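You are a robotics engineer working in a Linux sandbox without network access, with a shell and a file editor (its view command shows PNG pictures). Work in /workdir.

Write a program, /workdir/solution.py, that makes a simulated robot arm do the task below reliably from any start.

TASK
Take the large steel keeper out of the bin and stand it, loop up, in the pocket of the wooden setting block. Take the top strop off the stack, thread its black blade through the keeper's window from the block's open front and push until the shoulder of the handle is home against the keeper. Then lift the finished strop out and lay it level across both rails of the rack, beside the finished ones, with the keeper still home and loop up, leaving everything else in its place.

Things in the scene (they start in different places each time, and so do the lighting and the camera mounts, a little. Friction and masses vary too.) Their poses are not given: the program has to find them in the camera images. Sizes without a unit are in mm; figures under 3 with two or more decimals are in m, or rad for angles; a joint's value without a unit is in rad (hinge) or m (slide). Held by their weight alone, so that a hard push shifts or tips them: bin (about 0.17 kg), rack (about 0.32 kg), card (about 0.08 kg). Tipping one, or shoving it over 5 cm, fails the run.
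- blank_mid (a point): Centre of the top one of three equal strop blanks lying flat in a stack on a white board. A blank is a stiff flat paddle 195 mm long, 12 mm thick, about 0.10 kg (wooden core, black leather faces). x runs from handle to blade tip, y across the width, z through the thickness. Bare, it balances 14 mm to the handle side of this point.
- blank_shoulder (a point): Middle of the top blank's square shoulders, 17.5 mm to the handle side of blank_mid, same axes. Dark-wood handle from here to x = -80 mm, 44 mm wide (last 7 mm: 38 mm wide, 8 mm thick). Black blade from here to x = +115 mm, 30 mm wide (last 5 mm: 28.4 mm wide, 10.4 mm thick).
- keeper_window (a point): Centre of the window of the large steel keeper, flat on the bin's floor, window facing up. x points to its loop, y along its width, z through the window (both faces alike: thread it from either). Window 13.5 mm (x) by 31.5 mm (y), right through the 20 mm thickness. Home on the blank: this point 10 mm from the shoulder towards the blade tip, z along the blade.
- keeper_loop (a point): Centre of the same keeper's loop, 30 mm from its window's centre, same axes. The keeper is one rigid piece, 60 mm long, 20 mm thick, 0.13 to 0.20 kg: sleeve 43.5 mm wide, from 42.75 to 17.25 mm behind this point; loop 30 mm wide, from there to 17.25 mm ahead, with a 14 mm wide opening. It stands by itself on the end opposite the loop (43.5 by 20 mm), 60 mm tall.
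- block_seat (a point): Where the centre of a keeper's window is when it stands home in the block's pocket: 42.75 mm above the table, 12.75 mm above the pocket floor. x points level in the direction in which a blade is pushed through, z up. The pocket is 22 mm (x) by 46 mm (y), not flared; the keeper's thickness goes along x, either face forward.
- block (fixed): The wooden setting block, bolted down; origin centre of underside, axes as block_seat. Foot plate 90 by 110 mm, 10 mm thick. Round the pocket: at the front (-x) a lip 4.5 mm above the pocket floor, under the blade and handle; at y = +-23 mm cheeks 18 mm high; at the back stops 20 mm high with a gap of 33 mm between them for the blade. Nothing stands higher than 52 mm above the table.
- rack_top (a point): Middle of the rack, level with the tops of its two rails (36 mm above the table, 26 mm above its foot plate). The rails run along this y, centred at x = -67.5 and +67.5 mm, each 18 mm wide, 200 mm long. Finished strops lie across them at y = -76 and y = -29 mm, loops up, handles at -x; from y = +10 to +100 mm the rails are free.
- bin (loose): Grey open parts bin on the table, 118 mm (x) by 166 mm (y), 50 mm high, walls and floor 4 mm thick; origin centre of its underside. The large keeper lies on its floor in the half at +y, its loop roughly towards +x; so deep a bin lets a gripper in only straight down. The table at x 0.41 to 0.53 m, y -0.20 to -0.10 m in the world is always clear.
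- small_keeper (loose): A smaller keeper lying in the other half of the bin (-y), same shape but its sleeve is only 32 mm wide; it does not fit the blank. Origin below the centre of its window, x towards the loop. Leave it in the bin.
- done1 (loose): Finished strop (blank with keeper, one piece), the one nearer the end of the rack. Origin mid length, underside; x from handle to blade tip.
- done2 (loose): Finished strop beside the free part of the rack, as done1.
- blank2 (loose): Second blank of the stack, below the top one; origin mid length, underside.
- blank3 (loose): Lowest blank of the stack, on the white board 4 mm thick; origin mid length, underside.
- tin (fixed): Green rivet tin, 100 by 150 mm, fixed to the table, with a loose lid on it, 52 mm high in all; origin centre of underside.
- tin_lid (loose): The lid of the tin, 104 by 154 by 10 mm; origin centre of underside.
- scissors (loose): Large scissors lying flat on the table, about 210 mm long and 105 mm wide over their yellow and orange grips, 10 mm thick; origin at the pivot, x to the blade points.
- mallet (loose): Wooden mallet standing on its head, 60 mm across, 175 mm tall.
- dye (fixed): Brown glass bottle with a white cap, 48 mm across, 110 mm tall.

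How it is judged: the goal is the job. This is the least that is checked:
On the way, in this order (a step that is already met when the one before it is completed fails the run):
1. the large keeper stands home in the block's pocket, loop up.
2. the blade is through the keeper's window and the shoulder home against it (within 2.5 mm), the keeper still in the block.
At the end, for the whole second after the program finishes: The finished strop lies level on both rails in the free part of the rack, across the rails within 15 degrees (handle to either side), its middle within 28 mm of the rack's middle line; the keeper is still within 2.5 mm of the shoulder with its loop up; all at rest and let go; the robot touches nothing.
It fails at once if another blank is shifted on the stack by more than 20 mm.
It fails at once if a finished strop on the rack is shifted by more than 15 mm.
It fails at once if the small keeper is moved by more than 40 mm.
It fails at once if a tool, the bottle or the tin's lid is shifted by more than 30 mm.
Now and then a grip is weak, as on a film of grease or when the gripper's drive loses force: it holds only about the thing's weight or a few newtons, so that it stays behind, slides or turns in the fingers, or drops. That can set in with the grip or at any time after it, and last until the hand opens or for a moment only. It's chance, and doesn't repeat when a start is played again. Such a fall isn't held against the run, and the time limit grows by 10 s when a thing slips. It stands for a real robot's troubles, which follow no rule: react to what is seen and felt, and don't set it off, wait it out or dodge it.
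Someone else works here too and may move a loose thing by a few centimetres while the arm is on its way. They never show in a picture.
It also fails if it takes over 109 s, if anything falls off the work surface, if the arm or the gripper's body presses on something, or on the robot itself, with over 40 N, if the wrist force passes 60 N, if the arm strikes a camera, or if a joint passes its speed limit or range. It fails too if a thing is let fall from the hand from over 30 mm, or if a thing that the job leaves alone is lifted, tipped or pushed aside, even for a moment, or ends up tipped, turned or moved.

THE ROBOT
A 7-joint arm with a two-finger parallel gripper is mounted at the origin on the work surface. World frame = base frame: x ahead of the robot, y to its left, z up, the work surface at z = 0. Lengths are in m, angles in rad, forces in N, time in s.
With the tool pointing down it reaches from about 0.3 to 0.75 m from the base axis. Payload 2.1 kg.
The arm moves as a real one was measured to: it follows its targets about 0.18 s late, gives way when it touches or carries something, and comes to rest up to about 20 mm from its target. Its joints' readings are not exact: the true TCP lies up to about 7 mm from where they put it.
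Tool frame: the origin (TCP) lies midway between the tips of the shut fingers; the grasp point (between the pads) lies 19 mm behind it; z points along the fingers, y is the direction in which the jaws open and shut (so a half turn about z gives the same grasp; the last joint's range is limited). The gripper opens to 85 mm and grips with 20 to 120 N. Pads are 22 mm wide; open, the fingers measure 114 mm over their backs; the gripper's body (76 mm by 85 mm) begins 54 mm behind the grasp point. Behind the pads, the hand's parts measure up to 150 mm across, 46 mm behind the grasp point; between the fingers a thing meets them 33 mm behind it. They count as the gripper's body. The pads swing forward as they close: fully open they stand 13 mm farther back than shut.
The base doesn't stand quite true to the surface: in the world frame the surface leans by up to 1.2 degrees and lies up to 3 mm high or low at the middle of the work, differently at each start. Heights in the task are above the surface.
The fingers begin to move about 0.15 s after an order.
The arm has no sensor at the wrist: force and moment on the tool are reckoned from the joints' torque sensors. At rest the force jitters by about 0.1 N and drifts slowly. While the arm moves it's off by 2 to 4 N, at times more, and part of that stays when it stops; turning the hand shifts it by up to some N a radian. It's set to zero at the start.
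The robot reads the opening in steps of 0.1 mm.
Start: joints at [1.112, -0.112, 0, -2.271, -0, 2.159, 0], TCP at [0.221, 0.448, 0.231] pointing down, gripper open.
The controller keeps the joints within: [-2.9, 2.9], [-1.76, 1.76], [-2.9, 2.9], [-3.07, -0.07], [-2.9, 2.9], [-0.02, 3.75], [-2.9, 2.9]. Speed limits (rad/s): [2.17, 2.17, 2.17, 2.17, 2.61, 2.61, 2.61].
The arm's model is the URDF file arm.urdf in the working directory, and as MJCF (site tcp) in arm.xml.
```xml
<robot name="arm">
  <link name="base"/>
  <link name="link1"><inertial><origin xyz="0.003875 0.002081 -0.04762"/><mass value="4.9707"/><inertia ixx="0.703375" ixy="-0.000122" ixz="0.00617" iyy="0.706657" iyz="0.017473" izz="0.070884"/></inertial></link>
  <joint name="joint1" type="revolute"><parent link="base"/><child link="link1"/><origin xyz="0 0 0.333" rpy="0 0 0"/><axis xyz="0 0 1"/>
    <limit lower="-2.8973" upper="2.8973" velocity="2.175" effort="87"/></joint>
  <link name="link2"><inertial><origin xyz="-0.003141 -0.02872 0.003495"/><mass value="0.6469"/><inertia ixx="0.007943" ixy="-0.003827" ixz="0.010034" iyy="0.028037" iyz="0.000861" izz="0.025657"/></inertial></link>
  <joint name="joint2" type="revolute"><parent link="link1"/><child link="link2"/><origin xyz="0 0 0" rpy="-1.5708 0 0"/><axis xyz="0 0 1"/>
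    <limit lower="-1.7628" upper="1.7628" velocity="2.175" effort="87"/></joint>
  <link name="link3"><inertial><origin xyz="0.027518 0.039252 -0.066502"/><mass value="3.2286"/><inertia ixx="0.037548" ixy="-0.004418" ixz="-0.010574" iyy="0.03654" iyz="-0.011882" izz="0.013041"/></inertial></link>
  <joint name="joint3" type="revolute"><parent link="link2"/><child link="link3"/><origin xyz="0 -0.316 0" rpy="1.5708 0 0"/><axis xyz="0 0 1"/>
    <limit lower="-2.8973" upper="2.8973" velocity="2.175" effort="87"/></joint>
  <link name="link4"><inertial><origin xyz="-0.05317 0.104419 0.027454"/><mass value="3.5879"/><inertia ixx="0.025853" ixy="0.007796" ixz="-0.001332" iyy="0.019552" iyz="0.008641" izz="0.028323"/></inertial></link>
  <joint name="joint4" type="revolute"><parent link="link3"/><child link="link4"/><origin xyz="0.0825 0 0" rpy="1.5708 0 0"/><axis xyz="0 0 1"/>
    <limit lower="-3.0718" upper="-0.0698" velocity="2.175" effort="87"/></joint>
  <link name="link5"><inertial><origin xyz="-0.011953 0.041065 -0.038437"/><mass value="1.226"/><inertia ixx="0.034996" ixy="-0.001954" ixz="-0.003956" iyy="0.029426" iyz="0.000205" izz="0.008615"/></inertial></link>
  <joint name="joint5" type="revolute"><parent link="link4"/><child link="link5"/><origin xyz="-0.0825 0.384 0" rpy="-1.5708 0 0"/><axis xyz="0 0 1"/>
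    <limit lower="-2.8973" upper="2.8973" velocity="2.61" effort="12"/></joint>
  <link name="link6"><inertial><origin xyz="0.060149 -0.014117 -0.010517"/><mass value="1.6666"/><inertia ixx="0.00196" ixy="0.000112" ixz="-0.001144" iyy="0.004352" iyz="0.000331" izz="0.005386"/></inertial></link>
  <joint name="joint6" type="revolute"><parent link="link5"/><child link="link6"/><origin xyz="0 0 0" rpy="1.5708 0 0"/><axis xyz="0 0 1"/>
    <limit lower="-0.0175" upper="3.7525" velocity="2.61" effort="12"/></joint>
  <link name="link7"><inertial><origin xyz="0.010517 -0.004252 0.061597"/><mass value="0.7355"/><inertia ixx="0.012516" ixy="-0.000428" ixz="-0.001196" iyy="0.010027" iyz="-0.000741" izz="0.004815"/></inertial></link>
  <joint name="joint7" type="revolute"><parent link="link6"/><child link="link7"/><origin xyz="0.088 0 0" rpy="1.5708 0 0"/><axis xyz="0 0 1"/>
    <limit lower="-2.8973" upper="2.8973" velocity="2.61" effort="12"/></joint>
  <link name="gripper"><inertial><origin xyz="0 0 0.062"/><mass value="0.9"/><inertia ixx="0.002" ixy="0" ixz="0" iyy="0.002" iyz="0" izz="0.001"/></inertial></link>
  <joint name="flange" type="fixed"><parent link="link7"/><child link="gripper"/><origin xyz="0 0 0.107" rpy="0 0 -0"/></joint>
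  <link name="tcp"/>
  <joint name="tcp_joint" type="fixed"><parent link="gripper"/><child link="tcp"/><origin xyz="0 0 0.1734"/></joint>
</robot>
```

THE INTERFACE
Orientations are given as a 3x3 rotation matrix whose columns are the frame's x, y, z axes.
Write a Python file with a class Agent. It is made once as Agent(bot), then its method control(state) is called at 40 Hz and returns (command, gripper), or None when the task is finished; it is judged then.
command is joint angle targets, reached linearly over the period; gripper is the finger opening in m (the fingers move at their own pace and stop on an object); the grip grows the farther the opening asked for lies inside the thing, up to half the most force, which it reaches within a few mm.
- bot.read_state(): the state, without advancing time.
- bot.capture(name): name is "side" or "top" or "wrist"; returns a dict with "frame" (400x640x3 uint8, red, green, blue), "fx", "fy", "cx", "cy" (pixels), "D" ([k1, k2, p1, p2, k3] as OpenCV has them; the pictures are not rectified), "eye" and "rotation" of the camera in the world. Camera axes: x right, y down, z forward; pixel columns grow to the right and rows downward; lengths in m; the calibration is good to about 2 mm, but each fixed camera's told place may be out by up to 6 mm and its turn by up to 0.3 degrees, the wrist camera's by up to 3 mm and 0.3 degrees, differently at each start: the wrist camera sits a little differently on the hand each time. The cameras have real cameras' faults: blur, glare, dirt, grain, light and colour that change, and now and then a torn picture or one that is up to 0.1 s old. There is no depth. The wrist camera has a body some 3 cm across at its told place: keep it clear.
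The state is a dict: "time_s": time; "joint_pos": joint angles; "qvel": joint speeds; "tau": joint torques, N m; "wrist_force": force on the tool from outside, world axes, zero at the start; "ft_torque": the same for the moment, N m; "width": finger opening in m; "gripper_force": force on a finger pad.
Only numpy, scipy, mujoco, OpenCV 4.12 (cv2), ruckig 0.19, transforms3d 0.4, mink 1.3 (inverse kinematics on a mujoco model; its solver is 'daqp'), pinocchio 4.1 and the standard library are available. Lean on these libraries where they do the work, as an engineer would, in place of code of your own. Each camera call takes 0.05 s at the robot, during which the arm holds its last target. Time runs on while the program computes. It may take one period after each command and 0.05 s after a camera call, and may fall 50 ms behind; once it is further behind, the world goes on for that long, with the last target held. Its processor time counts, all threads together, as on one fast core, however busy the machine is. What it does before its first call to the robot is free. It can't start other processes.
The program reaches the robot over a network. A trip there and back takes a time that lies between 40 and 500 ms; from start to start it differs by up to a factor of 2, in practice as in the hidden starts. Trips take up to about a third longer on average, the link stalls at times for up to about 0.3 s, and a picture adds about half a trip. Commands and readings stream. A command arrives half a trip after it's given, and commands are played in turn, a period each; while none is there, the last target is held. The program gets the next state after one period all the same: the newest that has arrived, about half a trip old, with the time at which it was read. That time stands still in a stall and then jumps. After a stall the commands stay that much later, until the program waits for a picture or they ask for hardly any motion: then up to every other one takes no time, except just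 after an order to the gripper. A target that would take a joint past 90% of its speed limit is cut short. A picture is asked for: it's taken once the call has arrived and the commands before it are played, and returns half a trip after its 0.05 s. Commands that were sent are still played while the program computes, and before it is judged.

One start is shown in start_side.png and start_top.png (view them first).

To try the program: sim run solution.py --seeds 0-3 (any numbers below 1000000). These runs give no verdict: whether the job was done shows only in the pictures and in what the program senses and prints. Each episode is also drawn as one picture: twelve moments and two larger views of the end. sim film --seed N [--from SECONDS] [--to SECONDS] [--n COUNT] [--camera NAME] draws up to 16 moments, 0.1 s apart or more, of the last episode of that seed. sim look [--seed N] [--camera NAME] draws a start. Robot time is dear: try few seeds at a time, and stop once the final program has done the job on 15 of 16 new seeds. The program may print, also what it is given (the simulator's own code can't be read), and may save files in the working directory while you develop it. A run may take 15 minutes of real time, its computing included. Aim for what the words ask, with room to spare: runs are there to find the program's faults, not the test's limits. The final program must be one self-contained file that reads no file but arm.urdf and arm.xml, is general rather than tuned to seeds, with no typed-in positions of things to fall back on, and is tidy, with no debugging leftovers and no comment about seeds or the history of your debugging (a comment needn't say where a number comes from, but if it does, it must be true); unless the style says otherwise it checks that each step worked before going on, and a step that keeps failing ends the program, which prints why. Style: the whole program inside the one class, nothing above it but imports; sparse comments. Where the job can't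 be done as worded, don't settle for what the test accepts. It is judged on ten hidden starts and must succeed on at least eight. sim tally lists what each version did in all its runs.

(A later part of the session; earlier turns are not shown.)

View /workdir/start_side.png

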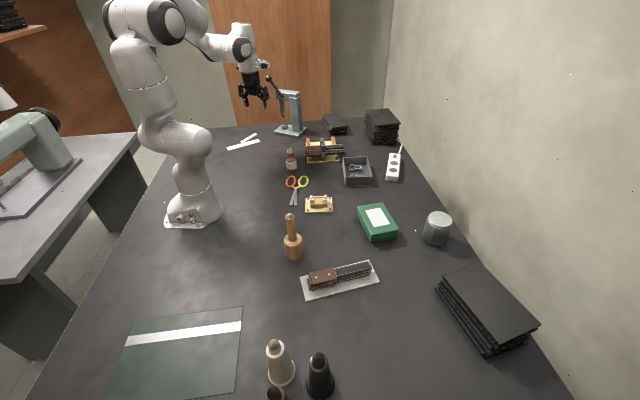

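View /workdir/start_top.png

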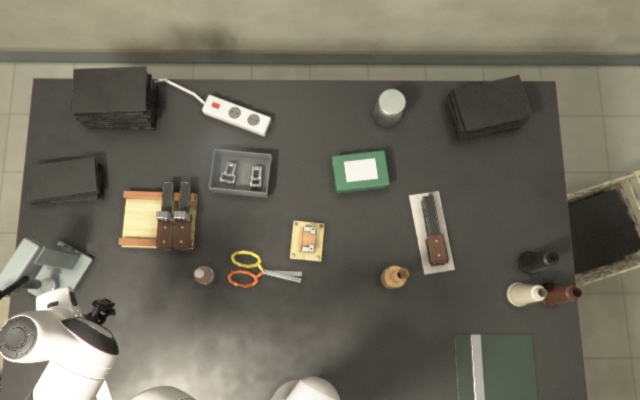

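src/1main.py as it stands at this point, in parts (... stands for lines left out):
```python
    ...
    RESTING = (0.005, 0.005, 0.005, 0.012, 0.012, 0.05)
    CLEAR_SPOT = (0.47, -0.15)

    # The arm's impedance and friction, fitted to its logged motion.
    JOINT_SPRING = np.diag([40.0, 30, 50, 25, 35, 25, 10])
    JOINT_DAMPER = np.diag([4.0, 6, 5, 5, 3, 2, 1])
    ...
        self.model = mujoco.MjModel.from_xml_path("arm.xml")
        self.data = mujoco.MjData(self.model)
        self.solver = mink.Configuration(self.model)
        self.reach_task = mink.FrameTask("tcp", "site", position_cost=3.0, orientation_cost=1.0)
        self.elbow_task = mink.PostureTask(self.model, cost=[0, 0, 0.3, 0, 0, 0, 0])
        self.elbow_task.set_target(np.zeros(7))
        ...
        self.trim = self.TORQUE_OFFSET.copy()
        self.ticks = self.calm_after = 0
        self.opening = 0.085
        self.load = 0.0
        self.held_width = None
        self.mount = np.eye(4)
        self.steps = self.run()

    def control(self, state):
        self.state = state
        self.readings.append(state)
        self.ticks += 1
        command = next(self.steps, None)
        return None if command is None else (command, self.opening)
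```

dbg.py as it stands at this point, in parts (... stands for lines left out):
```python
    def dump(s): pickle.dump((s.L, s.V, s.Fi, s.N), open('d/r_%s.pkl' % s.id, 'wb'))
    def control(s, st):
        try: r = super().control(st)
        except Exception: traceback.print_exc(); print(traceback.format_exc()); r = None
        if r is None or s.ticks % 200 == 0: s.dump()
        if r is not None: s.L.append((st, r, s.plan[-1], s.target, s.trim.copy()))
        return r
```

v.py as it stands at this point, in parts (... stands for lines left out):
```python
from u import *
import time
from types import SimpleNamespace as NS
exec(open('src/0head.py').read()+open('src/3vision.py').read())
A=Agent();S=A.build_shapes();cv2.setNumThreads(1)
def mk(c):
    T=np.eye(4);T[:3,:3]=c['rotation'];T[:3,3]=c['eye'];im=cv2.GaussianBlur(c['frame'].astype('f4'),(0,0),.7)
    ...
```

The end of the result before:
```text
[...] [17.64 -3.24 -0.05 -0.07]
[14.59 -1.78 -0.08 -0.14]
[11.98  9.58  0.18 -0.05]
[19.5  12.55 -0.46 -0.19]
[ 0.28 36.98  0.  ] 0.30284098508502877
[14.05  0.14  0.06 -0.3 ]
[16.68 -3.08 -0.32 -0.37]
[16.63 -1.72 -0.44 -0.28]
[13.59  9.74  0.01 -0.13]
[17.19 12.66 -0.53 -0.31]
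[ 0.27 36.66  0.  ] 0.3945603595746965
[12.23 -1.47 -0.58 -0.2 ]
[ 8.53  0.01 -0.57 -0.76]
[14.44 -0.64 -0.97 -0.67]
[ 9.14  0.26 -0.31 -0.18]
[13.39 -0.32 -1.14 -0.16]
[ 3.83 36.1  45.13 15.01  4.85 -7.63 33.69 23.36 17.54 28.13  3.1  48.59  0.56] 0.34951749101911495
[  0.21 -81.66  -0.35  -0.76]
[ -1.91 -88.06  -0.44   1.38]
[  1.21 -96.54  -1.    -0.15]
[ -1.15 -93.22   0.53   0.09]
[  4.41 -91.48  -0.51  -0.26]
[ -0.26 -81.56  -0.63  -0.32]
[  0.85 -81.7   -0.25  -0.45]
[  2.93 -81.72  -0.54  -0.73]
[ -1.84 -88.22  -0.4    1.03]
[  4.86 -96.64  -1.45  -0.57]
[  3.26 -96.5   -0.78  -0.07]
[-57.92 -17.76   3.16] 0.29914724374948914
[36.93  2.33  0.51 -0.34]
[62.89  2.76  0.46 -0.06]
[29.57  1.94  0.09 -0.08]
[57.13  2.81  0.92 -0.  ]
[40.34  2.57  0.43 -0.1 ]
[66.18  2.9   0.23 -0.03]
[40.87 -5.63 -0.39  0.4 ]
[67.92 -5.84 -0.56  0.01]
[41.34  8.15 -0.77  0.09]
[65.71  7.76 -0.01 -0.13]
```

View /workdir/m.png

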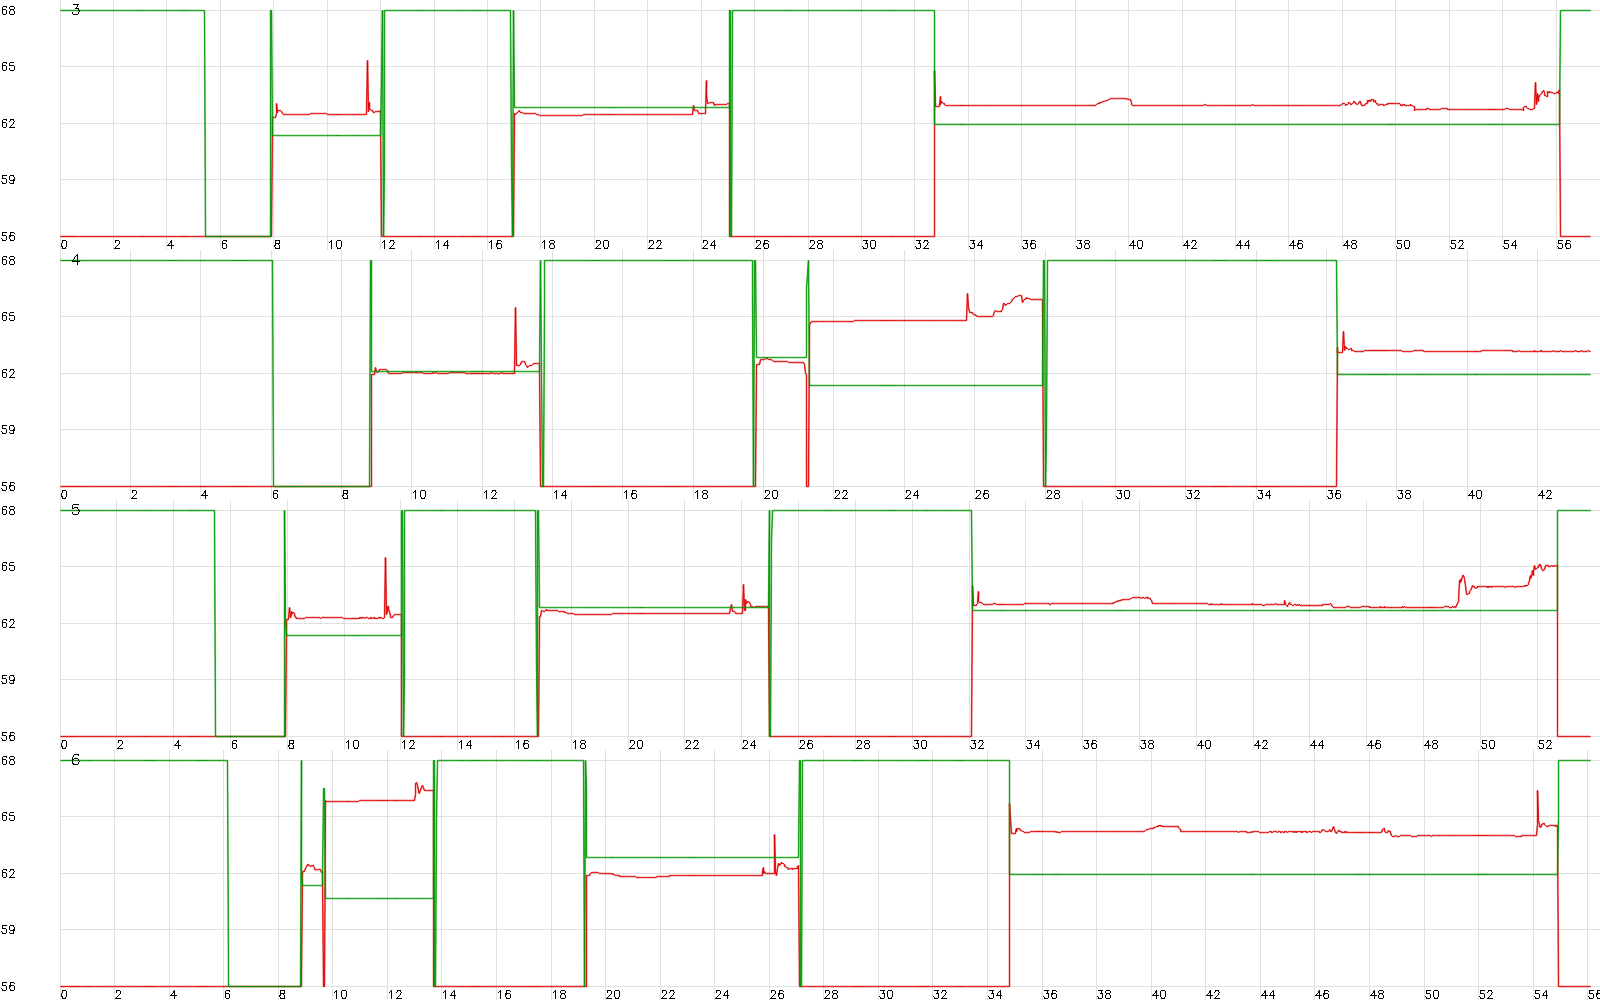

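```bash
cd /workdir; python - <<'E'
from ed import *
B(1,"    TILT =","    # The arm's",'''    ATTEMPTS = 7
    TRAVEL_HEIGHT = 0.135
    CLEAR_SPOT = (0.46, -0.15)  # inside the part of the table that the task says is always clear
    BLADE = 0.115
    SEAT_HEIGHT = 0.04275
    RACK_SLOT = (-0.0175, 0.052, 0.006)

    # How far a fit may stray from its guess: x, y, z, then turns about them.
    RESTING = (0.005, 0.005, 0.005, 0.012, 0.012, 0.05)
    FALLEN = (0.01, 0.01, 0.02, 0.2, 0.2, 0.1)
    GRIPPED = (0.004, 0.001, 0.004, 0.003, 0.03, 0.002)

''')
B(1,"        self.load = 0.0","        self.steps",'''        self.mount = np.eye(4)
        self.load = 0.0
        self.grasp = None
        self.stage = "unknown"
        self.block = self.bin = self.stack = self.rack = self.keeper = self.blank = self.parking = None
        self.window_offset = 0.0
''')
R(1,"        self.reach_task =","        self.upright = self.pose(pitch=-np.pi / 2)\n        self.reach_task =")
B(2,"    def command(","        self.target = target\n",'''    def grip_changed(self):
        return abs(self.state["gripper_force"] - self.grasp.force) > 1.5

    def guard(self):
        if np.linalg.norm(self.force()) > 32 and self.ticks > self.calm_after:
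            self.calm_after = self.ticks + 60
            raise self.Setback("the hand ran into something")
        if self.grasp and self.state["width"] < self.grasp.width - 0.004:
            name = self.grasp.name
            self.forget_grasp()
            raise self.Setback(f"the {name} slipped out of the fingers")
        if self.grasp and self.grasp.watched and self.grip_changed():
            self.grasp.watched = False
            raise self.Setback(f"the grip on the {self.grasp.name} gave way")

    def command(self, target, learn=True, dither=True):
        """Joint targets that cancel the arm's lag, sag and friction; dither frees resting joints."""
        self.guard()
''')
R(2,"blend=0.03, learn=True):\n        \"\"\"Straight legs through the goals, each starting when the last has `blend` left to go.",
"blend=0.03, learn=True, bow=0.0):\n        \"\"\"Legs through the goals, each starting when the last has `blend` left; `bow` bends them outwards.")
R(2,"legs.append((begin, profile, shift / length, turn / length))","legs.append((begin, profile, length, shift, turn))")
R(2,"for begin, profile, _, _ in legs","for begin, profile, *_ in legs")
B(2,"            for begin, profile, shift, turn in legs","    def wait(",'''            for begin, profile, length, shift, turn in legs:
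                done = profile.at_time(np.clip(now - begin, 0, profile.duration))[0][0] / length
                target[:3, 3] += done * shift + (bow * abs(shift[1]) * np.sin(np.pi * done), 0, 0)
                target[:3, :3] = cv2.Rodrigues(done * turn)[0] @ target[:3, :3]
            yield self.command(target, learn)

    def travel(self, goal, height=TRAVEL_HEIGHT, speed=0.45):
        """Up, across and down, bowing away from the tall things that stand nearer the base."""
        route = [self.raised(p, max(0.0, height - p[2, 3])) for p in (self.target, goal)]
        yaws = [self.heading(p) for p in route]
        if np.ptp(yaws) > 2.5:
            route.insert(1, self.down(*(route[0] + route[1])[:3, 3] / 2, np.mean(yaws)))
        bow = 0.17 if max(p[0, 3] for p in route) < 0.6 else 0.0
        yield from self.move(*route, goal, speed=speed, blend=0.015, bow=bow)

    def halt(self):
        joints, step = self.plan[-1], self.plan[-1] - self.plan[-2]
        for share in np.linspace(0.9, 0, 10):
            joints = joints + share * step
            yield self.command(self.forward(joints), learn=False)
        yield from self.rest()
        self.trim = self.TORQUE_OFFSET.copy()
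        yield from self.move(self.hand(), learn=False)

''')
B(2,"    def settle(","    def look(",'''    def rest(self):
        """Wait, without fighting any contact, until fresh readings show the hand standing still."""
        since = self.state["time_s"]
        while self.state["time_s"] < since + 1.2:
            yield self.command(self.target, learn=False)
            first, last = (self.forward(self.readings[i]["joint_pos"])[:3, 3] for i in (0, -1))
            if self.readings[0]["time_s"] > since + 0.28 and np.linalg.norm(last - first) < 0.0006:
                return

    def settle(self, tolerance=0.0007, point=(0, 0, 0)):
        for _ in range(70):
            yield self.command(self.target)
            hand = self.hand()
            miss = np.linalg.norm(self.apply(hand, point) - self.apply(self.target, point))
            if miss < tolerance and np.linalg.norm(self.between(hand, self.target)[3:]) < 10 * tolerance:
                return
        if miss > tolerance + 0.002:
            raise self.Setback("something keeps the hand from its goal")

    def lower(self, depth, extra=0.012, speed=0.025):
        """Go down until something bears the hand; returns how far it is held above its target."""
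        start, check = self.target, depth + 0.004
        for gone in np.arange(0, check + extra, speed * self.PERIOD):
            yield self.command(self.raised(start, -gone), learn=False)
            if gone > check or (self.hand() - self.target)[2, 3] > 0.6 * speed + 0.004:
                yield from self.rest()
                lag = (self.hand() - self.target)[2, 3]
                if lag > 0.002:
                    return lag
                check = max(check, gone + 0.003)
        raise self.Setback("nothing was felt under the hand")

    def raised(self, pose, height):
        return self.pose(z=height) @ pose

    def grip(self, name, pose, width, weight):
        self.opening = 0.0
        for tick in range(60):
            yield self.command(self.target, learn=False)
            recent = list(self.readings)[3:]
            if np.ptp([r["width"] for r in recent]) < 0.0003 and min(r["gripper_force"] for r in recent) > 30:
                break
        if abs(self.state["width"] - width) > 0.004 or self.state["gripper_force"] < 30:
            raise self.Setback(f"the fingers got no firm hold of the {name}")
        held = np.linalg.inv(self.hand()) @ pose
        # The jaws centre and square what they close on.
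        held = self.pose(held[0, 3], 0, held[2, 3], 0, np.arctan2(-held[2, 0], held[0, 0]), np.pi)
        self.grasp = SimpleNamespace(name=name, held=held, width=self.state["width"],
                                     force=self.state["gripper_force"], watched=False, doubted=False)
        self.load = weight

    def carried(self):
        return self.hand() @ self.grasp.held

    def carrying(self, pose):
        """The hand pose that puts the held part at `pose`."""
        return pose @ np.linalg.inv(self.grasp.held)

    def forget_grasp(self):
        if self.grasp:
            setattr(self, self.grasp.name, self.forward(self.state["joint_pos"]) @ self.grasp.held)
        self.grasp, self.load = None, 0.0

    def release(self, margin=0.016):
        self.forget_grasp()
        self.opening = min(0.085, max(self.opening, self.state["width"] + margin))
        for _ in range(60):
            yield self.command(self.target, learn=False, dither=False)
            if self.state["width"] > self.opening - 0.005:
                break

''')
R(2,"for tick in range(60)","for _ in range(60)")
B(2,"            finger = ","        return view",'''            half = np.array([[(-0.013, 0.013), (y, y + 0.01), (z - 0.04, z + 0.002)],
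                             [(-0.015, 0.015), (y, y + 0.033), (z - 0.06, z - 0.036)],
                             [(-0.02, 0.02), (y - 0.005, y + 0.04), (z - 0.075, z - 0.05)],
                             [(-0.036, 0.036), (0, 0.07), (-0.11, -0.077)]])
            view.solids = [(np.r_[half, half * np.array([[1], [-1], [1]])], view.hand)]
''')
# ---- vision
B(3,"        def keeper_face","    # ---- vision",'''        # The keeper's edges are bevelled, so its faces look a little smaller than it is.
        half = [(-12.5, 21.5, 10), (12.5, 21.5, 10), (12.5, 14.75, 10), (47, 14.75, 10)]
        face = [half + [(x, -y, z) for x, y, z in half[::-1]] + half[:1], rect(-7, 7, -16, 16, 10),
                rect(12.5, 37.25, -7.25, 7.25, 10)]
        keeper = [(-12.75, 12.75, -21.75, 21.75, -10, 10), (12.75, 47.25, -15, 15, -10, 10)]
        crown = [rect(-9.75, 9.75, -14.75, 14.75, 47.25)]
        crown += [rect(-9.75, 9.75, s * 15, s * 21.5, 12.75)[1:] for s in (-1, 1)]
        posts = pair(-7.6, 10.5, 23.5, 33.7, 10, 48.6) + pair(11.5, 23.4, 17, 33.7, 10, 50.6)
        plate = (-41.2, 48.8, -55, 55, 0, 10)
        screws = [disc(x, y, 15, 4.85) for x in (-32.3, 39.9) for y in (-45.1, 45.1)]
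        screws += [disc(17.5, y, 52, 3.1) for y in (-28.1, 28.1)]
        rails = [(x - 9, x + 9, -100, 100, -26, 0) for x in (-67.5, 67.5)]
        free_rails = [[(a, 0, 0), (a, 100, 0), (b, 100, 0), (b, 0, 0)] for a, b, *_ in rails]
        blank = [(-73, 0, -21.9, 21.9, -6, 6), (0, 115, -15, 15, -6, 6), (-80, -73, -19, 19, -4, 4)]
        handle = [top(blank[0])] + 3 * [disc(x, 0, 6.4, 3.15) for x in (-57.9, -17.8)]
        handle_tints = [(-70, -2, -20, 20, 0.2), (2, 40, -13, 13, -0.2)]
        pads = [[(-11, s * 42.5, -48), (-11, s * 42.5, -13), (-11, s * 50, -13), (-11, s * 50, -48)] for s in (-1, 1)]
        pads += [[(-9, s * 42.5, -13), (11, s * 42.5, -13), (11, s * 42.5, -40)] for s in (-1, 1)]
        return SimpleNamespace(
            pads=self.shape(pads, spacing=1.0),
            keeper=self.shape(face, keeper, 1.5),
            crown=self.shape(crown, [(*b[4:], *b[2:4], *b[:2]) for b in keeper], 1.0),
            block=self.shape([top(b) for b in [plate] + posts] + screws, posts + [plate, (-17, 23, -33, 33, 10, 30)],
                             tints=[(-35, 42, -50, 50, 0.4)]),
            bin=self.shape([rect(-58, 58, -82, 82, 50)], tints=[(-45, 45, -70, 70, -0.8)]),
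            board=self.shape([rect(-115, 115, -45, 45, 4)], tints=[(-90, -25, -15, 15, 0.2), (0, 100, -35, 35, -0.3)]),
            blank=self.shape(handle + [rect(0, 110, -15, 15, 6)[:4]], blank, tints=handle_tints),
            handle=self.shape(handle, blank, tints=handle_tints),
            rack=self.shape(free_rails + 3 * [line[1:3] for line in free_rails], rails,
                            tints=[(-72, 72, 0, 96, 0.5), (-90, -25, -95, 0, 0.3), (-72, 72, 106, 130, -0.3)]))

''')
B(3,"    def search(","        gx, gy =",'''    def plan_view(self, view, grid):
        pixels = self.project(view, grid).astype(np.float32)
        plan = cv2.remap(view.log, pixels, None, cv2.INTER_LINEAR, borderMode=cv2.BORDER_REPLICATE)
        coarse = grid[1::3, 1::3]
        seen = self.visible(view, coarse.reshape(-1, 3), view.solids).reshape(coarse.shape[:2])
        return plan, cv2.resize(seen.astype(np.float32), plan.shape[1::-1])

    def search(self, view, shape, guess, reach, turns, cell=0.0015):
        """Best match of a shape's main face, slid and turned in the xy plane of the guess."""
        height = shape.points[0, 2]
        on_face = abs(shape.points[:, 2] - height) < 0.001
        points, tangents = shape.points[on_face], shape.tangents[on_face]
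        rim = int(np.linalg.norm(np.r_[points[:, :2], shape.spots[:, :2]], axis=1).max() / cell) + 2
        nx, ny = (np.broadcast_to(reach, 2) / cell).astype(int)
        x, y = np.meshgrid(np.arange(-nx - rim, nx + rim + 1) * cell, np.arange(-ny - rim, ny + rim + 1) * cell)
        plan, seen = self.plan_view(view, self.apply(guess, np.stack([x, y, np.full_like(x, height)], -1)))
''')
R(3,"        best = -1.0, guess","        field *= seen[..., None]\n        best = -1.0, guess")
R(3,"self.apply(spin, shape.points)","self.apply(spin, points)")
R(3,"self.apply(spin, shape.tangents)","self.apply(spin, tangents)")
B(3,"    def hidden(","        for boxes, pose",'''    def visible(self, view, points, solids):
        pixels = self.project(view, points)
        seen = ((pixels > 5) & (pixels < np.array(view.image.shape[1::-1]) - 6)).all(1)
''')
B(3,"            hits = ","    def fit(",'''            low, high = ((boxes[:, :, side, None] - start.T) / ray.T for side in (0, 1))
            enter, leave = np.minimum(low, high).max(1), np.maximum(low, high).min(1)
            seen &= (np.minimum(leave, 1) - np.maximum(enter, 0) < 0.005).all(0)
        return seen

''')
R(3,"spread, solids=(), windows","spread, windows")
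B(3,"        world = self.apply(guess, shape.points)","        if seen.sum()","        seen = self.visible(view, self.apply(guess, shape.points), [(shape.boxes, guess), *view.solids])\n")
B(3,"    def level(",None,'''    def match(self, view, shape, guess, reach, turn, spread=RESTING, cell=0.0015):
        turns = np.linspace(-turn, turn, 1 + 2 * round(turn / (40 * cell)))
        rough, score = self.search(view, shape, guess, reach, turns, cell)
        found, share = self.fit(view, shape, rough, spread)
        return found, share * min(1.0, score / 0.4)

    def locate(self, shape, guess, reach=0.05, turn=0.4, spread=RESTING):
        for _ in range(2):
            view = yield from self.look()
            found, share = self.match(view, shape, guess, reach, turn, spread)
            self.note("locate", found, share)  #D
            if share > 0.6:
                return found, view
        return None, view

    @staticmethod
    def best(fits):
        return max(fits, key=lambda fit: fit[1])

    def level(self, pose, z=None):
        return self.pose(*pose[:2, 3], pose[2, 3] if z is None else z, np.arctan2(-pose[0, 1], pose[1, 1]))

    def calibrate_mount(self, views):
        """Shift the wrist camera so that the open pads appear where they are."""
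        view = SimpleNamespace(**vars(views[-1]))
        view.image, view.solids = 10 * np.exp(np.mean([v.log for v in views], 0) / 2), []
        shifts = (-0.002, 0, 0.002)
        pads, share = self.best(self.fit(view, self.shapes.pads, view.hand @ self.pose(x, y), [0.002] * 3 + [1e-5] * 3,
                                         (4, 2.5, 2)) for x in shifts for y in shifts)
        if share > 0.3:
            self.mount = np.linalg.inv(pads) @ view.hand @ self.mount
        self.note("mount", self.mount, share)  #D

    def in_hand(self, view, shape):
        """Measure the held part afresh; returns its slide and turn in the fingers, infinite if it is not seen."""
        expected = view.hand @ self.grasp.held
        found, share = self.fit(view, shape, expected, self.GRIPPED)
        if share < 0.7 or self.grip_changed():
            turned = (view.hand @ self.pose(pitch=a) @ self.grasp.held for a in np.arange(-0.6, 0.61, 0.1))
            found, share = self.best([(found, share + 0.03)] + [
                self.fit(view, shape, self.search(view, shape, guess, (0.02, 0), [0], 0.001)[0], self.GRIPPED,
                         (12, 8, 6, 4, 2.5, 2)) for guess in turned])
        change = self.between(expected, found)
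        self.note("in hand", np.linalg.inv(view.hand) @ found, share, change * 1000)  #D
        if share < 0.5:
            return np.inf, np.inf
        self.grasp.held, self.grasp.force = np.linalg.inv(view.hand) @ found, self.state["gripper_force"]
        return np.linalg.norm(change[:3]), abs(change[4])

    def keeper_gap(self, view, blank):
        """Distance from the shoulder to the upright keeper on the blade, infinite if none is seen near it."""
        crown, share = self.best(self.fit(view, self.shapes.crown, blank @ self.pose(0.01 + gap, 0, -0.0005),
                                          (0.002, 0.0007, 0.0003, 0.01, 0.01, 0.02), (6, 4, 2.5, 2))
                                 for gap in (0, 0.002, 0.005))
        self.note("gap", np.linalg.inv(blank) @ crown, share)  #D
        return self.between(blank, crown)[0] - 0.01 if share > 0.5 else np.inf

    def rack_in(self, view):
        """The rack, from the handles of its two finished strops and then from its rails."""
        slots = [self.pose(-0.0175, y, 0.006) for y in (-0.076, -0.029)]
        first, share = self.match(view, self.shapes.handle, self.rack @ slots[1], 0.06, 0.3)
        second, other = self.best(self.match(view, self.shapes.handle, first @ self.pose(y=y), (0.015, 0.006), 0.06)
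                                  for y in (-0.047, 0.047))
        self.note("handles", first, share, second, other)  #D
        if min(share, other) < 0.55:
            return None
        if self.between(first, second)[1] < 0:
            first, second = second, first
        rough = self.level((first @ np.linalg.inv(slots[0]) + second @ np.linalg.inv(slots[1])) / 2)
        rails, share = self.fit(view, self.shapes.rack, rough, (0.003, 0.001, 0.001, 0.003, 0.003, 0.02))
        self.note("rack", rough, rails, share, self.rack)  #D
        return self.level(rails) if share > 0.5 else rough

    def bare_strip(self, view):
        """The plainest strip of table away from the clear spot, to lay a blank on for a new grip."""
        x, y = np.meshgrid(np.arange(0.38, 0.62, 0.004), np.arange(-0.1, 0.4, 0.004))
        plan, _ = self.plan_view(view, np.stack([x, y, np.zeros_like(x)], -1))
        edges = sum(cv2.Sobel(plan, -1, i, 1 - i) ** 2 for i in (0, 1)).sum(2)
        clutter = cv2.blur(edges, (23, 53)) + 0.1 * cv2.blur(edges, (35, 65))
        clutter[(x < 0.44) | (x > 0.57) | (y < 0.03) | (y > 0.28)] = np.inf
        at = np.unravel_index(clutter.argmin(), x.shape)
        return self.pose(x[at], y[at], 0.006, -np.pi / 2) @ self.pose(-0.0175)

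''')
E
cat > src/4task.py <<'E'
    # ---- the job ----

    def run(self):
        for attempt in range(self.ATTEMPTS):
            try:
                if attempt:
                    yield from self.recover()
                while self.stage != "racked":
                    yield from {"unknown": self.survey, "loose": self.handle_keeper,
                                "seated": self.thread_blank, "threaded": self.rack_strop}[self.stage]()
                print("The finished strop lies on the rack.")
                return
            except self.Setback as problem:
                print(f"At {self.state['time_s']:.1f} s: {problem}.")
                self.note("SETBACK " + str(problem))  #D
        print(f"Giving up after {self.ATTEMPTS} setbacks, with the keeper's stage at '{self.stage}'.")

    def recover(self):
        """Stop, then leave the hand either empty and clear, or with the blank soundly held."""
        if self.grasp:
            self.grasp.watched = False
        yield from self.halt()
        if self.grasp and self.grasp.name == "keeper":
            yield from self.lay_keeper()
        elif self.grasp:
            if not self.grasp.doubted and self.blank_sits_well((yield from self.look())):
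                self.grasp.doubted = True
                return
            yield from self.lay_blank()
        yield from self.release(0.012 if self.opening == 0 else 0.0)
        yield from self.move(self.raised(self.target, max(0.0, 0.11 - self.target[2, 3])), learn=False)

    def survey(self):
        shapes, top = self.shapes, self.capture("top")

        def rough(shape, z=0.0, yaw=0.0):
            turns = yaw + np.arange(-0.36, 0.37, 0.06)
            return self.search(top, shape, self.pose(0.54, 0, z), (0.2, 0.5), turns, 0.003)[0]

        block, self.bin, self.rack = rough(shapes.block, yaw=-np.pi / 2), rough(shapes.bin), rough(shapes.rack, 0.036)
        self.blank = self.stack = rough(shapes.board) @ self.pose(-0.0175, 0, 0.034)
        self.parking = self.bare_strip(top)
        self.note("top", block, self.bin, self.stack, self.rack, self.parking)  #D
        self.opening = 0.085
        over_block = self.down(block[0, 3] + 0.035, block[1, 3], 0.11)
        yield from self.move(self.raised(over_block, 0.1), over_block, blend=0.1)
        self.block, block_view = yield from self.locate(shapes.block, block, 0.025, 0.15)
        if self.block is None:
            raise self.Setback("the block was not found")
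        self.keeper = self.bin @ self.pose(-0.017, 0.04, 0.014)
        yield from self.move(self.keeper @ self.down(0.05, 0, 0.1))
        keeper, bin_view = yield from self.locate(shapes.keeper, self.keeper, 0.06, 0.7)
        if keeper is None:
            yield from self.move(self.raised(over_block, 0.1) @ self.pose(-0.15, -0.35))
            raise self.Setback("the large keeper was not found in the bin")
        self.keeper = keeper
        self.bin, _ = self.search(bin_view, shapes.bin, self.bin, 0.05, np.arange(-0.2, 0.21, 0.05), 0.003)
        self.calibrate_mount([block_view, bin_view])
        self.stage = "loose"
        yield from self.handle_keeper(keeper)

    def seat(self, x=0.0, y=0.0, z=0.0):
        return self.block @ self.pose(x, y, self.SEAT_HEIGHT + z)

    def scan(self, around, candidates):
        """Hunt for a fallen part; the candidates are (shape, height above the table, least share)."""
        others = [(np.array([[(-0.04, 0.04), (-0.068, -0.012), (0, 0.032)]]), self.bin),
                  (np.array([[(-0.11, 0.11), (-0.105, -0.003), (-0.036, 0.016)]]), self.rack),
                  (np.array([[(-0.085, 0.0), (-0.025, 0.025), (-0.034, -0.003)]]), self.stack)]
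        self.opening = 0.085
        for dx, dy in ((0, 0), (0.1, 0), (-0.08, 0), (0, 0.15), (0, -0.15)):
            x, y = np.clip(around[0, 3] + dx, 0.33, 0.68), np.clip(around[1, 3] + dy, -0.45, 0.45)
            x = min(x, np.sqrt(0.71 ** 2 - y ** 2))
            yield from self.travel(self.down(x + 0.03, y, 0.2), 0.2)
            view = yield from self.look()
            view.solids += others
            fits = []
            for shape, height, need in candidates:
                guess = self.pose(x + 0.02, y, height + self.block[2, 3])
                found, share = self.match(view, shape, guess, (0.13, 0.18), np.pi, self.FALLEN, 0.0025)
                self.note("scan", found, share)  #D
                fits.append((found, share - need, shape))
            found, margin, shape = self.best(fits)
            if margin > 0:
                return found, shape
        raise self.Setback("the fallen part was not found")

    def reach_for(self, shape, pose, grasp, hover):
        """Hover and look until the part stays put, then bring the open fingers round it."""
        for _ in range(3):
            leaning = pose[2, 2] < 0.998
            above = self.raised(pose @ grasp, hover)
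            far = np.linalg.norm((above - self.target)[:2, 3]) > 0.07
            yield from self.travel(above, max(self.target[2, 3], 0.11) if far else 0.0)
            found, _ = yield from self.locate(shape, pose if leaning else self.level(pose), 0.05, 0.3,
                                              self.FALLEN if leaning else self.RESTING)
            if found is None:
                raise self.Setback("the part to be gripped is not where it was")
            pose, moved = found, np.linalg.norm((found - pose)[:3, 3])
            if moved < 0.01:
                break
        yield from self.move(self.raised(pose @ grasp, hover), learn=False)
        yield from self.move(self.raised(pose @ grasp, 0.02))
        yield from self.move(pose @ grasp, speed=0.04, learn=False)
        yield from self.settle(0.0009)
        return pose

    # ---- the keeper ----

    def handle_keeper(self, keeper=None):
        """Lay it on the clear spot, grip it aslant and swing it upright into the pocket."""
        shape = self.shapes.keeper
        if keeper is None:
            if np.linalg.norm((self.keeper - self.block)[:2, 3]) < 0.04 and (yield from self.keeper_is_seated()):
                return
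            keeper, shape = yield from self.scan(self.keeper, [(shape, 0.012, 0.6), (shape, 0.045, 0.65),
                                                               (self.shapes.crown, 0.01275, 0.8)])
        if shape is self.shapes.crown:
            if np.cos(self.heading(keeper) + 0.5) < 0:
                keeper = keeper @ self.pose(yaw=np.pi)
            self.opening, self.keeper = 0.05, keeper @ self.upright
            keeper = yield from self.reach_for(shape, self.level(keeper), self.down(z=0.026), 0.045)
            yield from self.grip("keeper", keeper @ self.upright, 0.03, 1.6)
        else:
            self.keeper = keeper
            while np.linalg.norm(keeper[:2, 3] - self.CLEAR_SPOT) > 0.03 or abs(self.heading(keeper)) > 0.4:
                keeper = yield from self.shift_keeper(keeper)
            self.opening = 0.055
            keeper = yield from self.reach_for(shape, keeper, self.down(0.025, tilt=np.pi / 4), 0.025)
            yield from self.grip("keeper", keeper, 0.03, 1.6)
        yield from self.insert_keeper()
        if not (yield from self.keeper_is_seated()):
            raise self.Setback("the keeper does not stand in the pocket")

    def shift_keeper(self, keeper):
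        # A loop that points at the base is beyond the last joint's range: it takes two carries to turn it.
        backwards = abs(self.heading(keeper)) > 2.2
        self.opening = 0.04
        grasp = self.down(0.0275, 0, -0.003, np.pi * backwards)
        keeper = yield from self.reach_for(self.shapes.keeper, keeper, grasp, 0.052)
        yield from self.grip("keeper", keeper @ self.pose(roll=np.pi * backwards), 0.03, 1.6)
        flat = yield from self.lay_keeper(-np.pi / 2 * backwards)
        yield from self.release(0.026)
        if flat:
            yield from self.lower(0.008)
        else:
            yield from self.move(self.raised(self.target, 0.06))
        guess = self.level(self.keeper, None if flat else self.block[2, 3] + 0.01)
        keeper, view = yield from self.locate(self.shapes.keeper, guess, 0.04, 0.3)
        yield from self.move(self.raised(self.target, 0.04 if flat else 0.0), learn=False)
        if keeper is None:
            raise self.Setback("the keeper does not lie on the clear spot as planned")
        # With the fingertips on the table, the keeper's apparent height shows the camera's offset along the hand.
        error = self.between(view.hand, keeper)[2] + self.tip_setback(self.state["width"]) + 0.01
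        self.note("depth error", error * 1000, flat)  #D
        if flat and abs(error) < 0.004:
            self.mount = self.pose(-0.4 * error, 0, -error) @ self.mount
        self.keeper = keeper
        return keeper

    def lay_keeper(self, yaw=0.0):
        """Lower the held keeper onto the clear spot; tells whether it was seen to sit flat in the fingers."""
        tilt = np.pi / 4 if 0.5 < -self.grasp.held[2, 0] < 0.93 else 0.0
        spot = self.pose(*self.CLEAR_SPOT, self.block[2, 3] + 0.008) @ self.down(0.0275, 0, 0, yaw, tilt)
        yield from self.travel(self.raised(spot, 0.045), 0.105)
        slide, turn = self.in_hand((yield from self.look()), self.shapes.keeper)
        flat = slide < 0.005 and turn < 0.1 and self.carried()[2, 2] > 0.99
        if flat:
            yield from self.move(self.raised(spot, 0.012))
        yield from self.lower((self.target - spot)[2, 3])
        return flat

    def insert_keeper(self):
        """Down between the cheeks ahead of the pocket, back against the stops, and down along them."""
        def at(x, y, z):
            return self.carrying(self.seat(x, y, z) @ self.upright)

        def height():
            return self.between(self.seat(), self.carried())[2]

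        yield from self.travel(at(-0.005, 0, 0.032), 0.115)
        for x, y in ((-0.005, 0), (-0.009, 0.0013), (-0.009, -0.0013)):
            yield from self.settle(0.002)
            view = yield from self.look()
            if view.hand[2, 2] > -0.95 or self.grip_changed():
                slide, turn = self.in_hand(view, self.shapes.keeper)
                if slide > 0.02 or turn > 0.2:
                    raise self.Setback("the keeper has turned in the fingers")
            view.solids.append((self.shapes.keeper.boxes, self.carried()))
            block, share = self.match(view, self.shapes.block, self.block, 0.012, 0)
            self.note("block", block, share)  #D
            if share < 0.5:
                continue
            self.block = block
            yield from self.move(at(x, y, 0.025))
            yield from self.settle()
            yield from self.move(at(x, y, 0.011), speed=0.03, learn=False)
            yield from self.rest()
            self.note("in block", self.between(self.seat(), self.carried())[:3] * 1000)  #D
            if height() < 0.0135:
                yield from self.move(at(0.005, y, 0.01), at(0.004, y - 0.001, -0.006),
                                     speed=0.025, blend=0.001, learn=False)
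                yield from self.rest()
                self.note("in block", self.between(self.seat(), self.carried())[:3] * 1000)  #D
                if height() < 0.003:
                    yield from self.move(at(0.001, y - 0.0005, height() - 0.002), learn=False)
                    yield from self.release(0.03)
                    return
            yield from self.move(at(x, y, 0.03), speed=0.08, learn=False)
        raise self.Setback("the keeper does not go into the pocket")

    def keeper_is_seated(self):
        self.opening = 0.085
        yield from self.travel(self.block @ self.down(0.0, 0, 0.11), 0.11)
        for _ in range(2):
            view = yield from self.look()
            view.solids.append((self.shapes.crown.boxes, self.seat()))
            block, share = self.match(view, self.shapes.block, self.block, 0.015, 0)
            view.solids.pop()
            crown, seen = self.fit(view, self.shapes.crown, block @ self.pose(z=self.SEAT_HEIGHT),
                                   (0.001, 0.0015, 0.001, 0.003, 0.01, 0.03))
            offset = self.between(block, crown)[:3] - (0, 0, self.SEAT_HEIGHT)
            self.note("seated", block, share, offset * 1000, seen)  #D
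            if share > 0.55 and seen > 0.62 and abs(offset).max() < 0.0032:
                self.block, self.window_offset, self.stage = block, offset[1].clip(-0.0015, 0.0015), "seated"
                return True
        self.stage = "loose"
        return False

    # ---- the blank ----

    def in_keeper(self, blank):
        x, y, z, _, _, yaw = self.between(self.seat(), blank)
        return -self.BLADE - 0.008 < x < 0 and abs(y) < 0.02 and z < 0.02 and abs(yaw) < 0.2

    def take_blank(self):
        shapes, self.opening = self.shapes, 0.064
        expected = self.level(self.blank)
        if np.linalg.norm((expected - self.stack)[:2, 3]) < 0.03:
            expected = self.level(self.stack)
        blank = None
        if expected[2, 3] < 0.06:
            yield from self.travel(self.level(expected, self.TRAVEL_HEIGHT) @ self.down())
            blank, _ = yield from self.locate(shapes.blank, expected, 0.06)
        if blank is None or abs((blank - expected)[2, 3]) > (0.012 if self.blank is self.stack else 0.007):
            blank, _ = yield from self.scan(expected, [(shapes.handle, z, 0.6) for z in (0.008, 0.035)])
        if np.linalg.norm((blank - self.stack)[:2, 3]) < 0.07 and self.blank is self.stack:
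            self.stack = blank.copy()
        self.blank = blank
        # The fingertips stay above the underside, clear of the next blank.
        grasp = self.down(-0.019, 0, -0.0028 - self.tip_setback(0.044))
        blank = yield from self.reach_for(shapes.handle, blank, grasp, 0.06 if self.stage == "threaded" else 0.035)
        yield from self.grip("blank", blank, 0.044, 2.6 if self.stage == "threaded" else 1.0)
        if not self.in_keeper(blank):
            yield from self.test_lift(0.02)

    def blank_sits_well(self, view):
        slide, _ = self.in_hand(view, self.shapes.handle)
        under_pads = np.linalg.inv(self.grasp.held)[:3, 3]
        return (slide < 0.01 and abs(self.grasp.held[2, 0]) < 0.08 and self.state["gripper_force"] > 30
                and -0.03 < under_pads[0] < -0.014 and under_pads[2] < -0.0015)

    def test_lift(self, height):
        """Lift a little and look; a blank that has not come along is put back."""
        start, held = self.target, self.grasp.held
        yield from self.move(self.raised(start, height), speed=0.06, learn=False)
        if not self.blank_sits_well((yield from self.look())):
            self.grasp.held = held
            yield from self.move(start, speed=0.03, learn=False)
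            yield from self.release()
            raise self.Setback("the blank did not come up with the fingers")

    def carry_blank(self, pose, speed):
        self.grasp.watched, self.grasp.force = True, self.state["gripper_force"]
        yield from self.travel(self.carrying(pose), speed=speed)
        self.grasp.watched = False

    def lay_blank(self):
        """Set a badly held blank down: in the keeper if that will bear it, else on the table."""
        if self.in_keeper(self.carried()):
            depth = self.tip()[0]
            if depth > self.BLADE - 0.02:
                yield from self.move(self.blade_at(depth, 0, 0), speed=0.03, learn=False)
                return
            yield from self.move(self.blade_at(-0.025, 0, 0), speed=0.08, learn=False)
        rest = self.raised(self.parking, self.block[2, 3]) @ self.down(-0.019, 0, -0.004)
        # Backing away on the way down lets a drooping blade trail out flat.
        yield from self.travel(self.raised(rest, 0.135) @ self.pose(0.04), 0.17, 0.35)
        yield from self.move(self.raised(rest, 0.025), speed=0.08, learn=False)
        yield from self.lower(0.025)

    def blade_at(self, x, y, z):
        return self.carrying(self.seat(x - self.BLADE, y, z))

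    def tip(self):
        return self.between(self.seat(), self.carried() @ self.pose(self.BLADE))[:3]

    def aim_blade(self):
        """Find the blade tip's true height by resting it on the keeper's top, then bring it before the window."""
        y, top = self.window_offset, 0.05325
        yield from self.carry_blank(self.seat(0.003 - self.BLADE, y, top + 0.014), 0.45)
        held = self.grasp.held
        if not self.blank_sits_well((yield from self.look())):
            raise self.Setback("the blank has moved in the fingers")
        if np.linalg.norm(self.between(held, self.grasp.held)) < 0.025:
            self.grasp.held = held @ self.twist(self.between(held, self.grasp.held) * (0.5, 1, 0.5, 0.5, 0.5, 1))
        yield from self.move(self.blade_at(0.003, y, top + 0.01))
        yield from self.settle(0.001)
        try:
            lag = yield from self.lower(0.012)
        except self.Setback:
            if self.grasp:
                self.grasp.doubted, self.stage = True, "loose"
            raise
        # The blank flexes in the pads about half as much as the arm gives way.
        droop = self.tip()[2] + 0.55 * lag - top
        self.note("touch", self.tip() * 1000, lag * 1000, droop * 1000)  #D
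        clear = self.raised(self.target, 1.55 * lag + 0.005)
        self.grasp.held = self.grasp.held @ self.pose(-0.03) @ self.pose(pitch=droop / 0.138) @ self.pose(0.03)
        yield from self.move(clear, self.blade_at(-0.021, y, top + 0.005), self.blade_at(-0.019, y, 0),
                             speed=0.12, blend=0.002, learn=False)
        yield from self.settle(0.0005, self.apply(self.grasp.held, (self.BLADE, 0, 0)))

    def push_blade(self, aim):
        """Advance on a short leash, so that a snag meets little force, until the shoulder stops the blade."""
        lead, trail = self.tip()[0], deque(maxlen=26)
        for tick in range(500):
            depth = self.tip()[0]
            trail.append(depth)
            if tick % 30 == 0: self.note("tip", self.tip() * 1000)  #D
            speed, leash = (0.07, 0.035) if depth > 0.02 else (0.025, 0.012)
            lead = min(lead + speed * self.PERIOD, depth + leash, self.BLADE + 0.003)
            yield self.command(self.blade_at(lead, *aim), learn=False)
            if len(trail) == trail.maxlen and depth - trail[10] < 0.0008:
                self.note("stopped", self.tip() * 1000)  #D
                if depth > self.BLADE - 0.017:
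                    return aim
                aim = yield from self.peck(depth, aim)
                self.note("freed", aim * 1000)  #D
                lead = depth + 0.006
                trail.clear()
                yield from self.move(self.blade_at(lead, *aim), learn=False)
        raise self.Setback("the blade does not slide home")

    def peck(self, depth, aim):
        """Tap at spots round the aim, easing off between taps, until the blade goes on."""
        spots = sorted(((y, z) for y in range(-3, 4) for z in range(-2, 3)), key=lambda s: np.hypot(s[0], 1.6 * s[1]))
        tried = deque([aim] * 20, maxlen=20)
        for spot in spots[:23]:
            for tick in range(24):
                tried.append(aim + np.multiply(spot, (0.0012, 0.0011)))
                lead = depth + 0.002 + 0.005 * np.cos((tick + 5) / 24 * 2 * np.pi)
                yield self.command(self.blade_at(lead, *np.mean(list(tried)[-6:], 0)), learn=False)
                if self.tip()[0] > depth + 0.002:
                    return tried[0]
        self.grasp.doubted = True
        raise self.Setback("the blade does not find the window")

    def thread_blank(self):
        if not self.grasp:
            yield from self.take_blank()
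        if self.in_keeper(self.carried()):
            yield from self.move(self.blade_at(self.tip()[0], self.window_offset, 0), speed=0.05, learn=False)
        else:
            yield from self.aim_blade()
        aim = np.array([self.window_offset, 0.0])
        for _ in range(3):
            aim = yield from self.push_blade(aim)
            eased = self.blade_at(self.tip()[0] + 0.001, *aim)
            view, held = (yield from self.look()), self.grasp.held
            sound = self.blank_sits_well(view)
            if self.keeper_gap(view, self.carried()) < 0.002:
                break
        else:
            self.grasp.doubted = True
            raise self.Setback("the shoulder is not seen home against the keeper")
        self.stage = "threaded"
        if np.linalg.norm(self.between(held, self.grasp.held)) < 0.04:
            self.grasp.held = held
        yield from self.move(eased, learn=False)
        if not sound:
            yield from self.release()
            raise self.Setback("the blank moved in the fingers while it was pushed")

    def rack_strop(self):
        def slot(x=0.0, z=0.0, nose_up=0.0):
            return self.rack @ self.pose(*self.RACK_SLOT) @ self.pose(x, 0, z, pitch=-nose_up)

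        if not self.grasp:
            yield from self.take_blank()
        self.load = 2.6
        if self.in_keeper(self.carried()):
            yield from self.test_lift(0.012)
            yield from self.move(self.raised(self.target, 0.014), speed=0.08, learn=False)
        yield from self.carry_blank(slot(0.035, 0.09, 0.04), 0.35)
        for _ in range(4):
            view = yield from self.look()
            if not self.blank_sits_well(view):
                raise self.Setback("the strop has moved in the fingers")
            gap = self.keeper_gap(view, self.carried())
            view.solids.append((self.shapes.blank.boxes + (-0.002, 0.002), self.carried()))
            rack = self.rack_in(view)
            if rack is None:
                continue
            self.rack, moved = rack, np.linalg.norm((rack - self.rack)[:2, 3])
            if moved < 0.008 and self.between(slot(), self.carried())[2] < 0.07:
                break
            yield from self.move(self.carrying(slot(0.01, 0.065, 0.02)))
        else:
            raise self.Setback("the rack was not made out")
        yield from self.move(self.carrying(slot(0, 0.012)))
        if gap > 0.0018:
            # The far rail catches the hanging keeper and slides it back to the shoulder.
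            yield from self.move(*(self.carrying(slot(x, 0.002)) for x in (0, 0.066, 0)),
                                 speed=0.05, blend=0, learn=False)
        yield from self.lower((self.target - self.carrying(slot()))[2, 3] + 0.002)
        yield from self.release()
        yield from self.move(self.raised(self.target, 0.07), slot(0.02, 0.085) @ self.down(), learn=False)
        strop, view = yield from self.locate(self.shapes.handle, slot(), 0.025, 0.3)
        if strop is None:
            raise self.Setback("the strop is not seen lying on the rack")
        self.blank, miss = strop, abs(self.between(slot(), strop))
        self.note("laid", self.between(slot(), strop) * 1000)  #D
        if (miss > (0.015, 0.018, 0.005, 0.06, 0.06, 0.17)).any() or self.keeper_gap(view, strop) > 0.0023:
            raise self.Setback("the strop does not lie right, or its keeper is not home")
        self.stage = "racked"
E
python - <<'E'
s=open('dbg.py').read()
s=s.replace("        if r is None or s.ticks","        if r is None: s.capture('top'); s.capture('side')\n        if r is None or s.ticks").replace("traceback.print_exc(); ","")
open('dbg.py','w').write(s)
s=open('v.py').read()
s=s.replace("exec(open('src/0head.py').read()+open('src/3vision.py').read())","exec(''.join(open(f).read() for f in sorted(glob.glob('src/*.py'))))").replace("A=Agent();","A=Agent.__new__(Agent);A.note=lambda n,*a:print('  ',n,*[show(x) if np.shape(x)==(4,4) else np.round(x,2) for x in a]);")
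s+='''
def vw(c):
    v=mk(c);v.pose=c['pose'];v.hand=c['hand'];v.solids=list(c['solids'][:1]);A.state=c['st'];return v
def load(s): return pickle.load(open(f'd/s{s}.pkl','rb'))
'''
open('v.py','w').write(s)
E
cat > t3.py <<'E'
from v import *
for s in (1,3,4,5,6):
    L,V,Fi,N=load(s);print(s);F={(j,n):(g,r) for j,n,g,r,*_ in Fi}
    v=vw(V[7]);A.grasp=NS(held=np.linalg.inv(v.hand)@F[7,'keeper'][0],force=0);t=time.process_time();A.in_hand(v,S.keeper) if setattr(A,'shapes',S) is None else 0;print(time.process_time()-t, show(A.bare_strip(mk(V[0]))))
    if (12,'blank') not in F: continue
    v=vw(V[12]);A.grasp=NS(held=np.linalg.inv(v.hand)@F[12,'blank'][0],force=63.5);A.in_hand(v,S.handle);A.keeper_gap(v,v.hand@A.grasp.held)
    v=vw(V[13]);A.in_hand(v,S.handle);A.keeper_gap(v,v.hand@A.grasp.held);v.solids.append((S.blank.boxes+(-.002,.002),v.hand@A.grasp.held))
    A.rack=A.search(mk(V[0]),S.rack,A.pose(.54,0,.036),(.2,.5),np.arange(-.36,.37,.06),.003)[0];A.rack_in(v)
E
python t3.py
```

```text
1
   in hand [ -18.85    1.35   16.08    0.07   44.69 -179.94] 0.89 [ 0.13 -1.27  2.11 -0.34  5.2  -0.86]
0.245322123 [544.  193.5   6.  -90.    0.    0. ]
3
   in hand [ -19.14    0.27   14.93    0.1    45.54 -179.94] 0.77 [ 0.63 -0.19  2.37 -0.32 -8.64  0.07]
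0.24138763399999985 [504.  145.5   6.  -90.    0.    0. ]
   in hand [ 19.25  -0.06  -4.76  -0.51  -0.33 179.92] 0.95 [ 0.31  0.16 -0.95 -0.54  6.89 -0.99]
   gap [10.   0.  -0.5 -0.   0.   0. ] 0.0
   in hand [ 19.45  -0.15  -6.26  -0.45   1.45 179.9 ] 0.73 [  0.19   0.09   1.51  -0.47 -31.01  -1.03]
   gap [10.   0.  -0.5  0.   0.  -0. ] 0.0
   handles [512.76 305.69  44.98  -5.54  -0.27  -0.07] 0.95 [516.64 353.14  45.84  -5.86  -0.34  -0.23] 0.91
   rack [537.29 379.9   39.4   -5.7    0.     0.  ] [537.29 379.9   39.4   -5.7    0.     0.  ] 0.0 [519.   378.    36.    -3.44   0.     0.  ]
4
   in hand [-10.54   0.05  23.19  -0.04  54.22 179.99] 0.93 [   0.67    0.14   -8.63    0.22 -160.14    0.4 ]
0.2339272600000002 [508.  169.5   6.  -90.    0.    0. ]
5
   in hand [ -18.34    0.3    15.37    0.04   45.64 -179.95] 0.79 [ 0.61 -0.06  1.91  0.17 -8.98 -0.06]
0.23357662 [492.  217.5   6.  -90.    0.    0. ]
   in hand [ 18.38   0.13  -6.65  -0.01   1.3  179.95] 0.89 [  0.05  -0.35   0.89  -0.04 -18.58   0.18]
   gap [10.   0.  -0.5  0.   0.   0. ] 0.0
   in hand [ 17.89  -0.03  -7.53  -0.03   0.25 179.96] 0.83 [-0.47  0.16  0.89  0.12 18.32  0.31]
   gap [10.   0.  -0.5 -0.   0.   0. ] 0.0
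   handles [ 474.63 -474.83   37.94   -6.26   -0.04    0.07] 0.91 [ 473.4  -425.6    49.25   -7.11   -0.09   -0.52] 0.66
   rack [ 497.34 -400.11   37.54   -6.69    0.      0.  ] [ 499.42 -400.35   37.55   -6.45    0.     -0.  ] 0.63 [ 474.   -384.     36.     -6.88    0.      0.  ]
6
   in hand [ -17.77    0.17   16.22    0.06   45.   -179.96] 0.88 [ 0.16  0.08  1.23 -0.01  0.68  0.15]
0.23654413200000013 [512.  205.5   6.  -90.    0.    0. ]
   in hand [ 18.88   0.    -4.29  -0.37  -1.02 179.99] 0.9 [ 0.12 -0.18  0.81  0.27 -1.28  0.59]
   gap [10.   0.  -0.5 -0.   0.   0. ] 0.0
   in hand [ 18.56  -0.17  -4.51  -0.38  -0.99 179.99] 0.99 [-0.33  0.17  0.21 -0.11 -0.48  0.2 ]
   gap [10.  -0.  -0.5 -0.   0.  -0. ] 0.0
   handles [ 527.63 -470.78   48.7    -2.66    0.2    -0.82] 0.95 [ 523.17 -424.67   46.5    -1.38    0.33   -1.05] 0.91
   rack [ 544.97 -395.99   40.71   -2.02    0.      0.  ] [ 544.97 -395.99   40.71   -2.02    0.      0.  ] 0.0 [ 549.   -390.     36.     -3.44    0.      0.  ]
```

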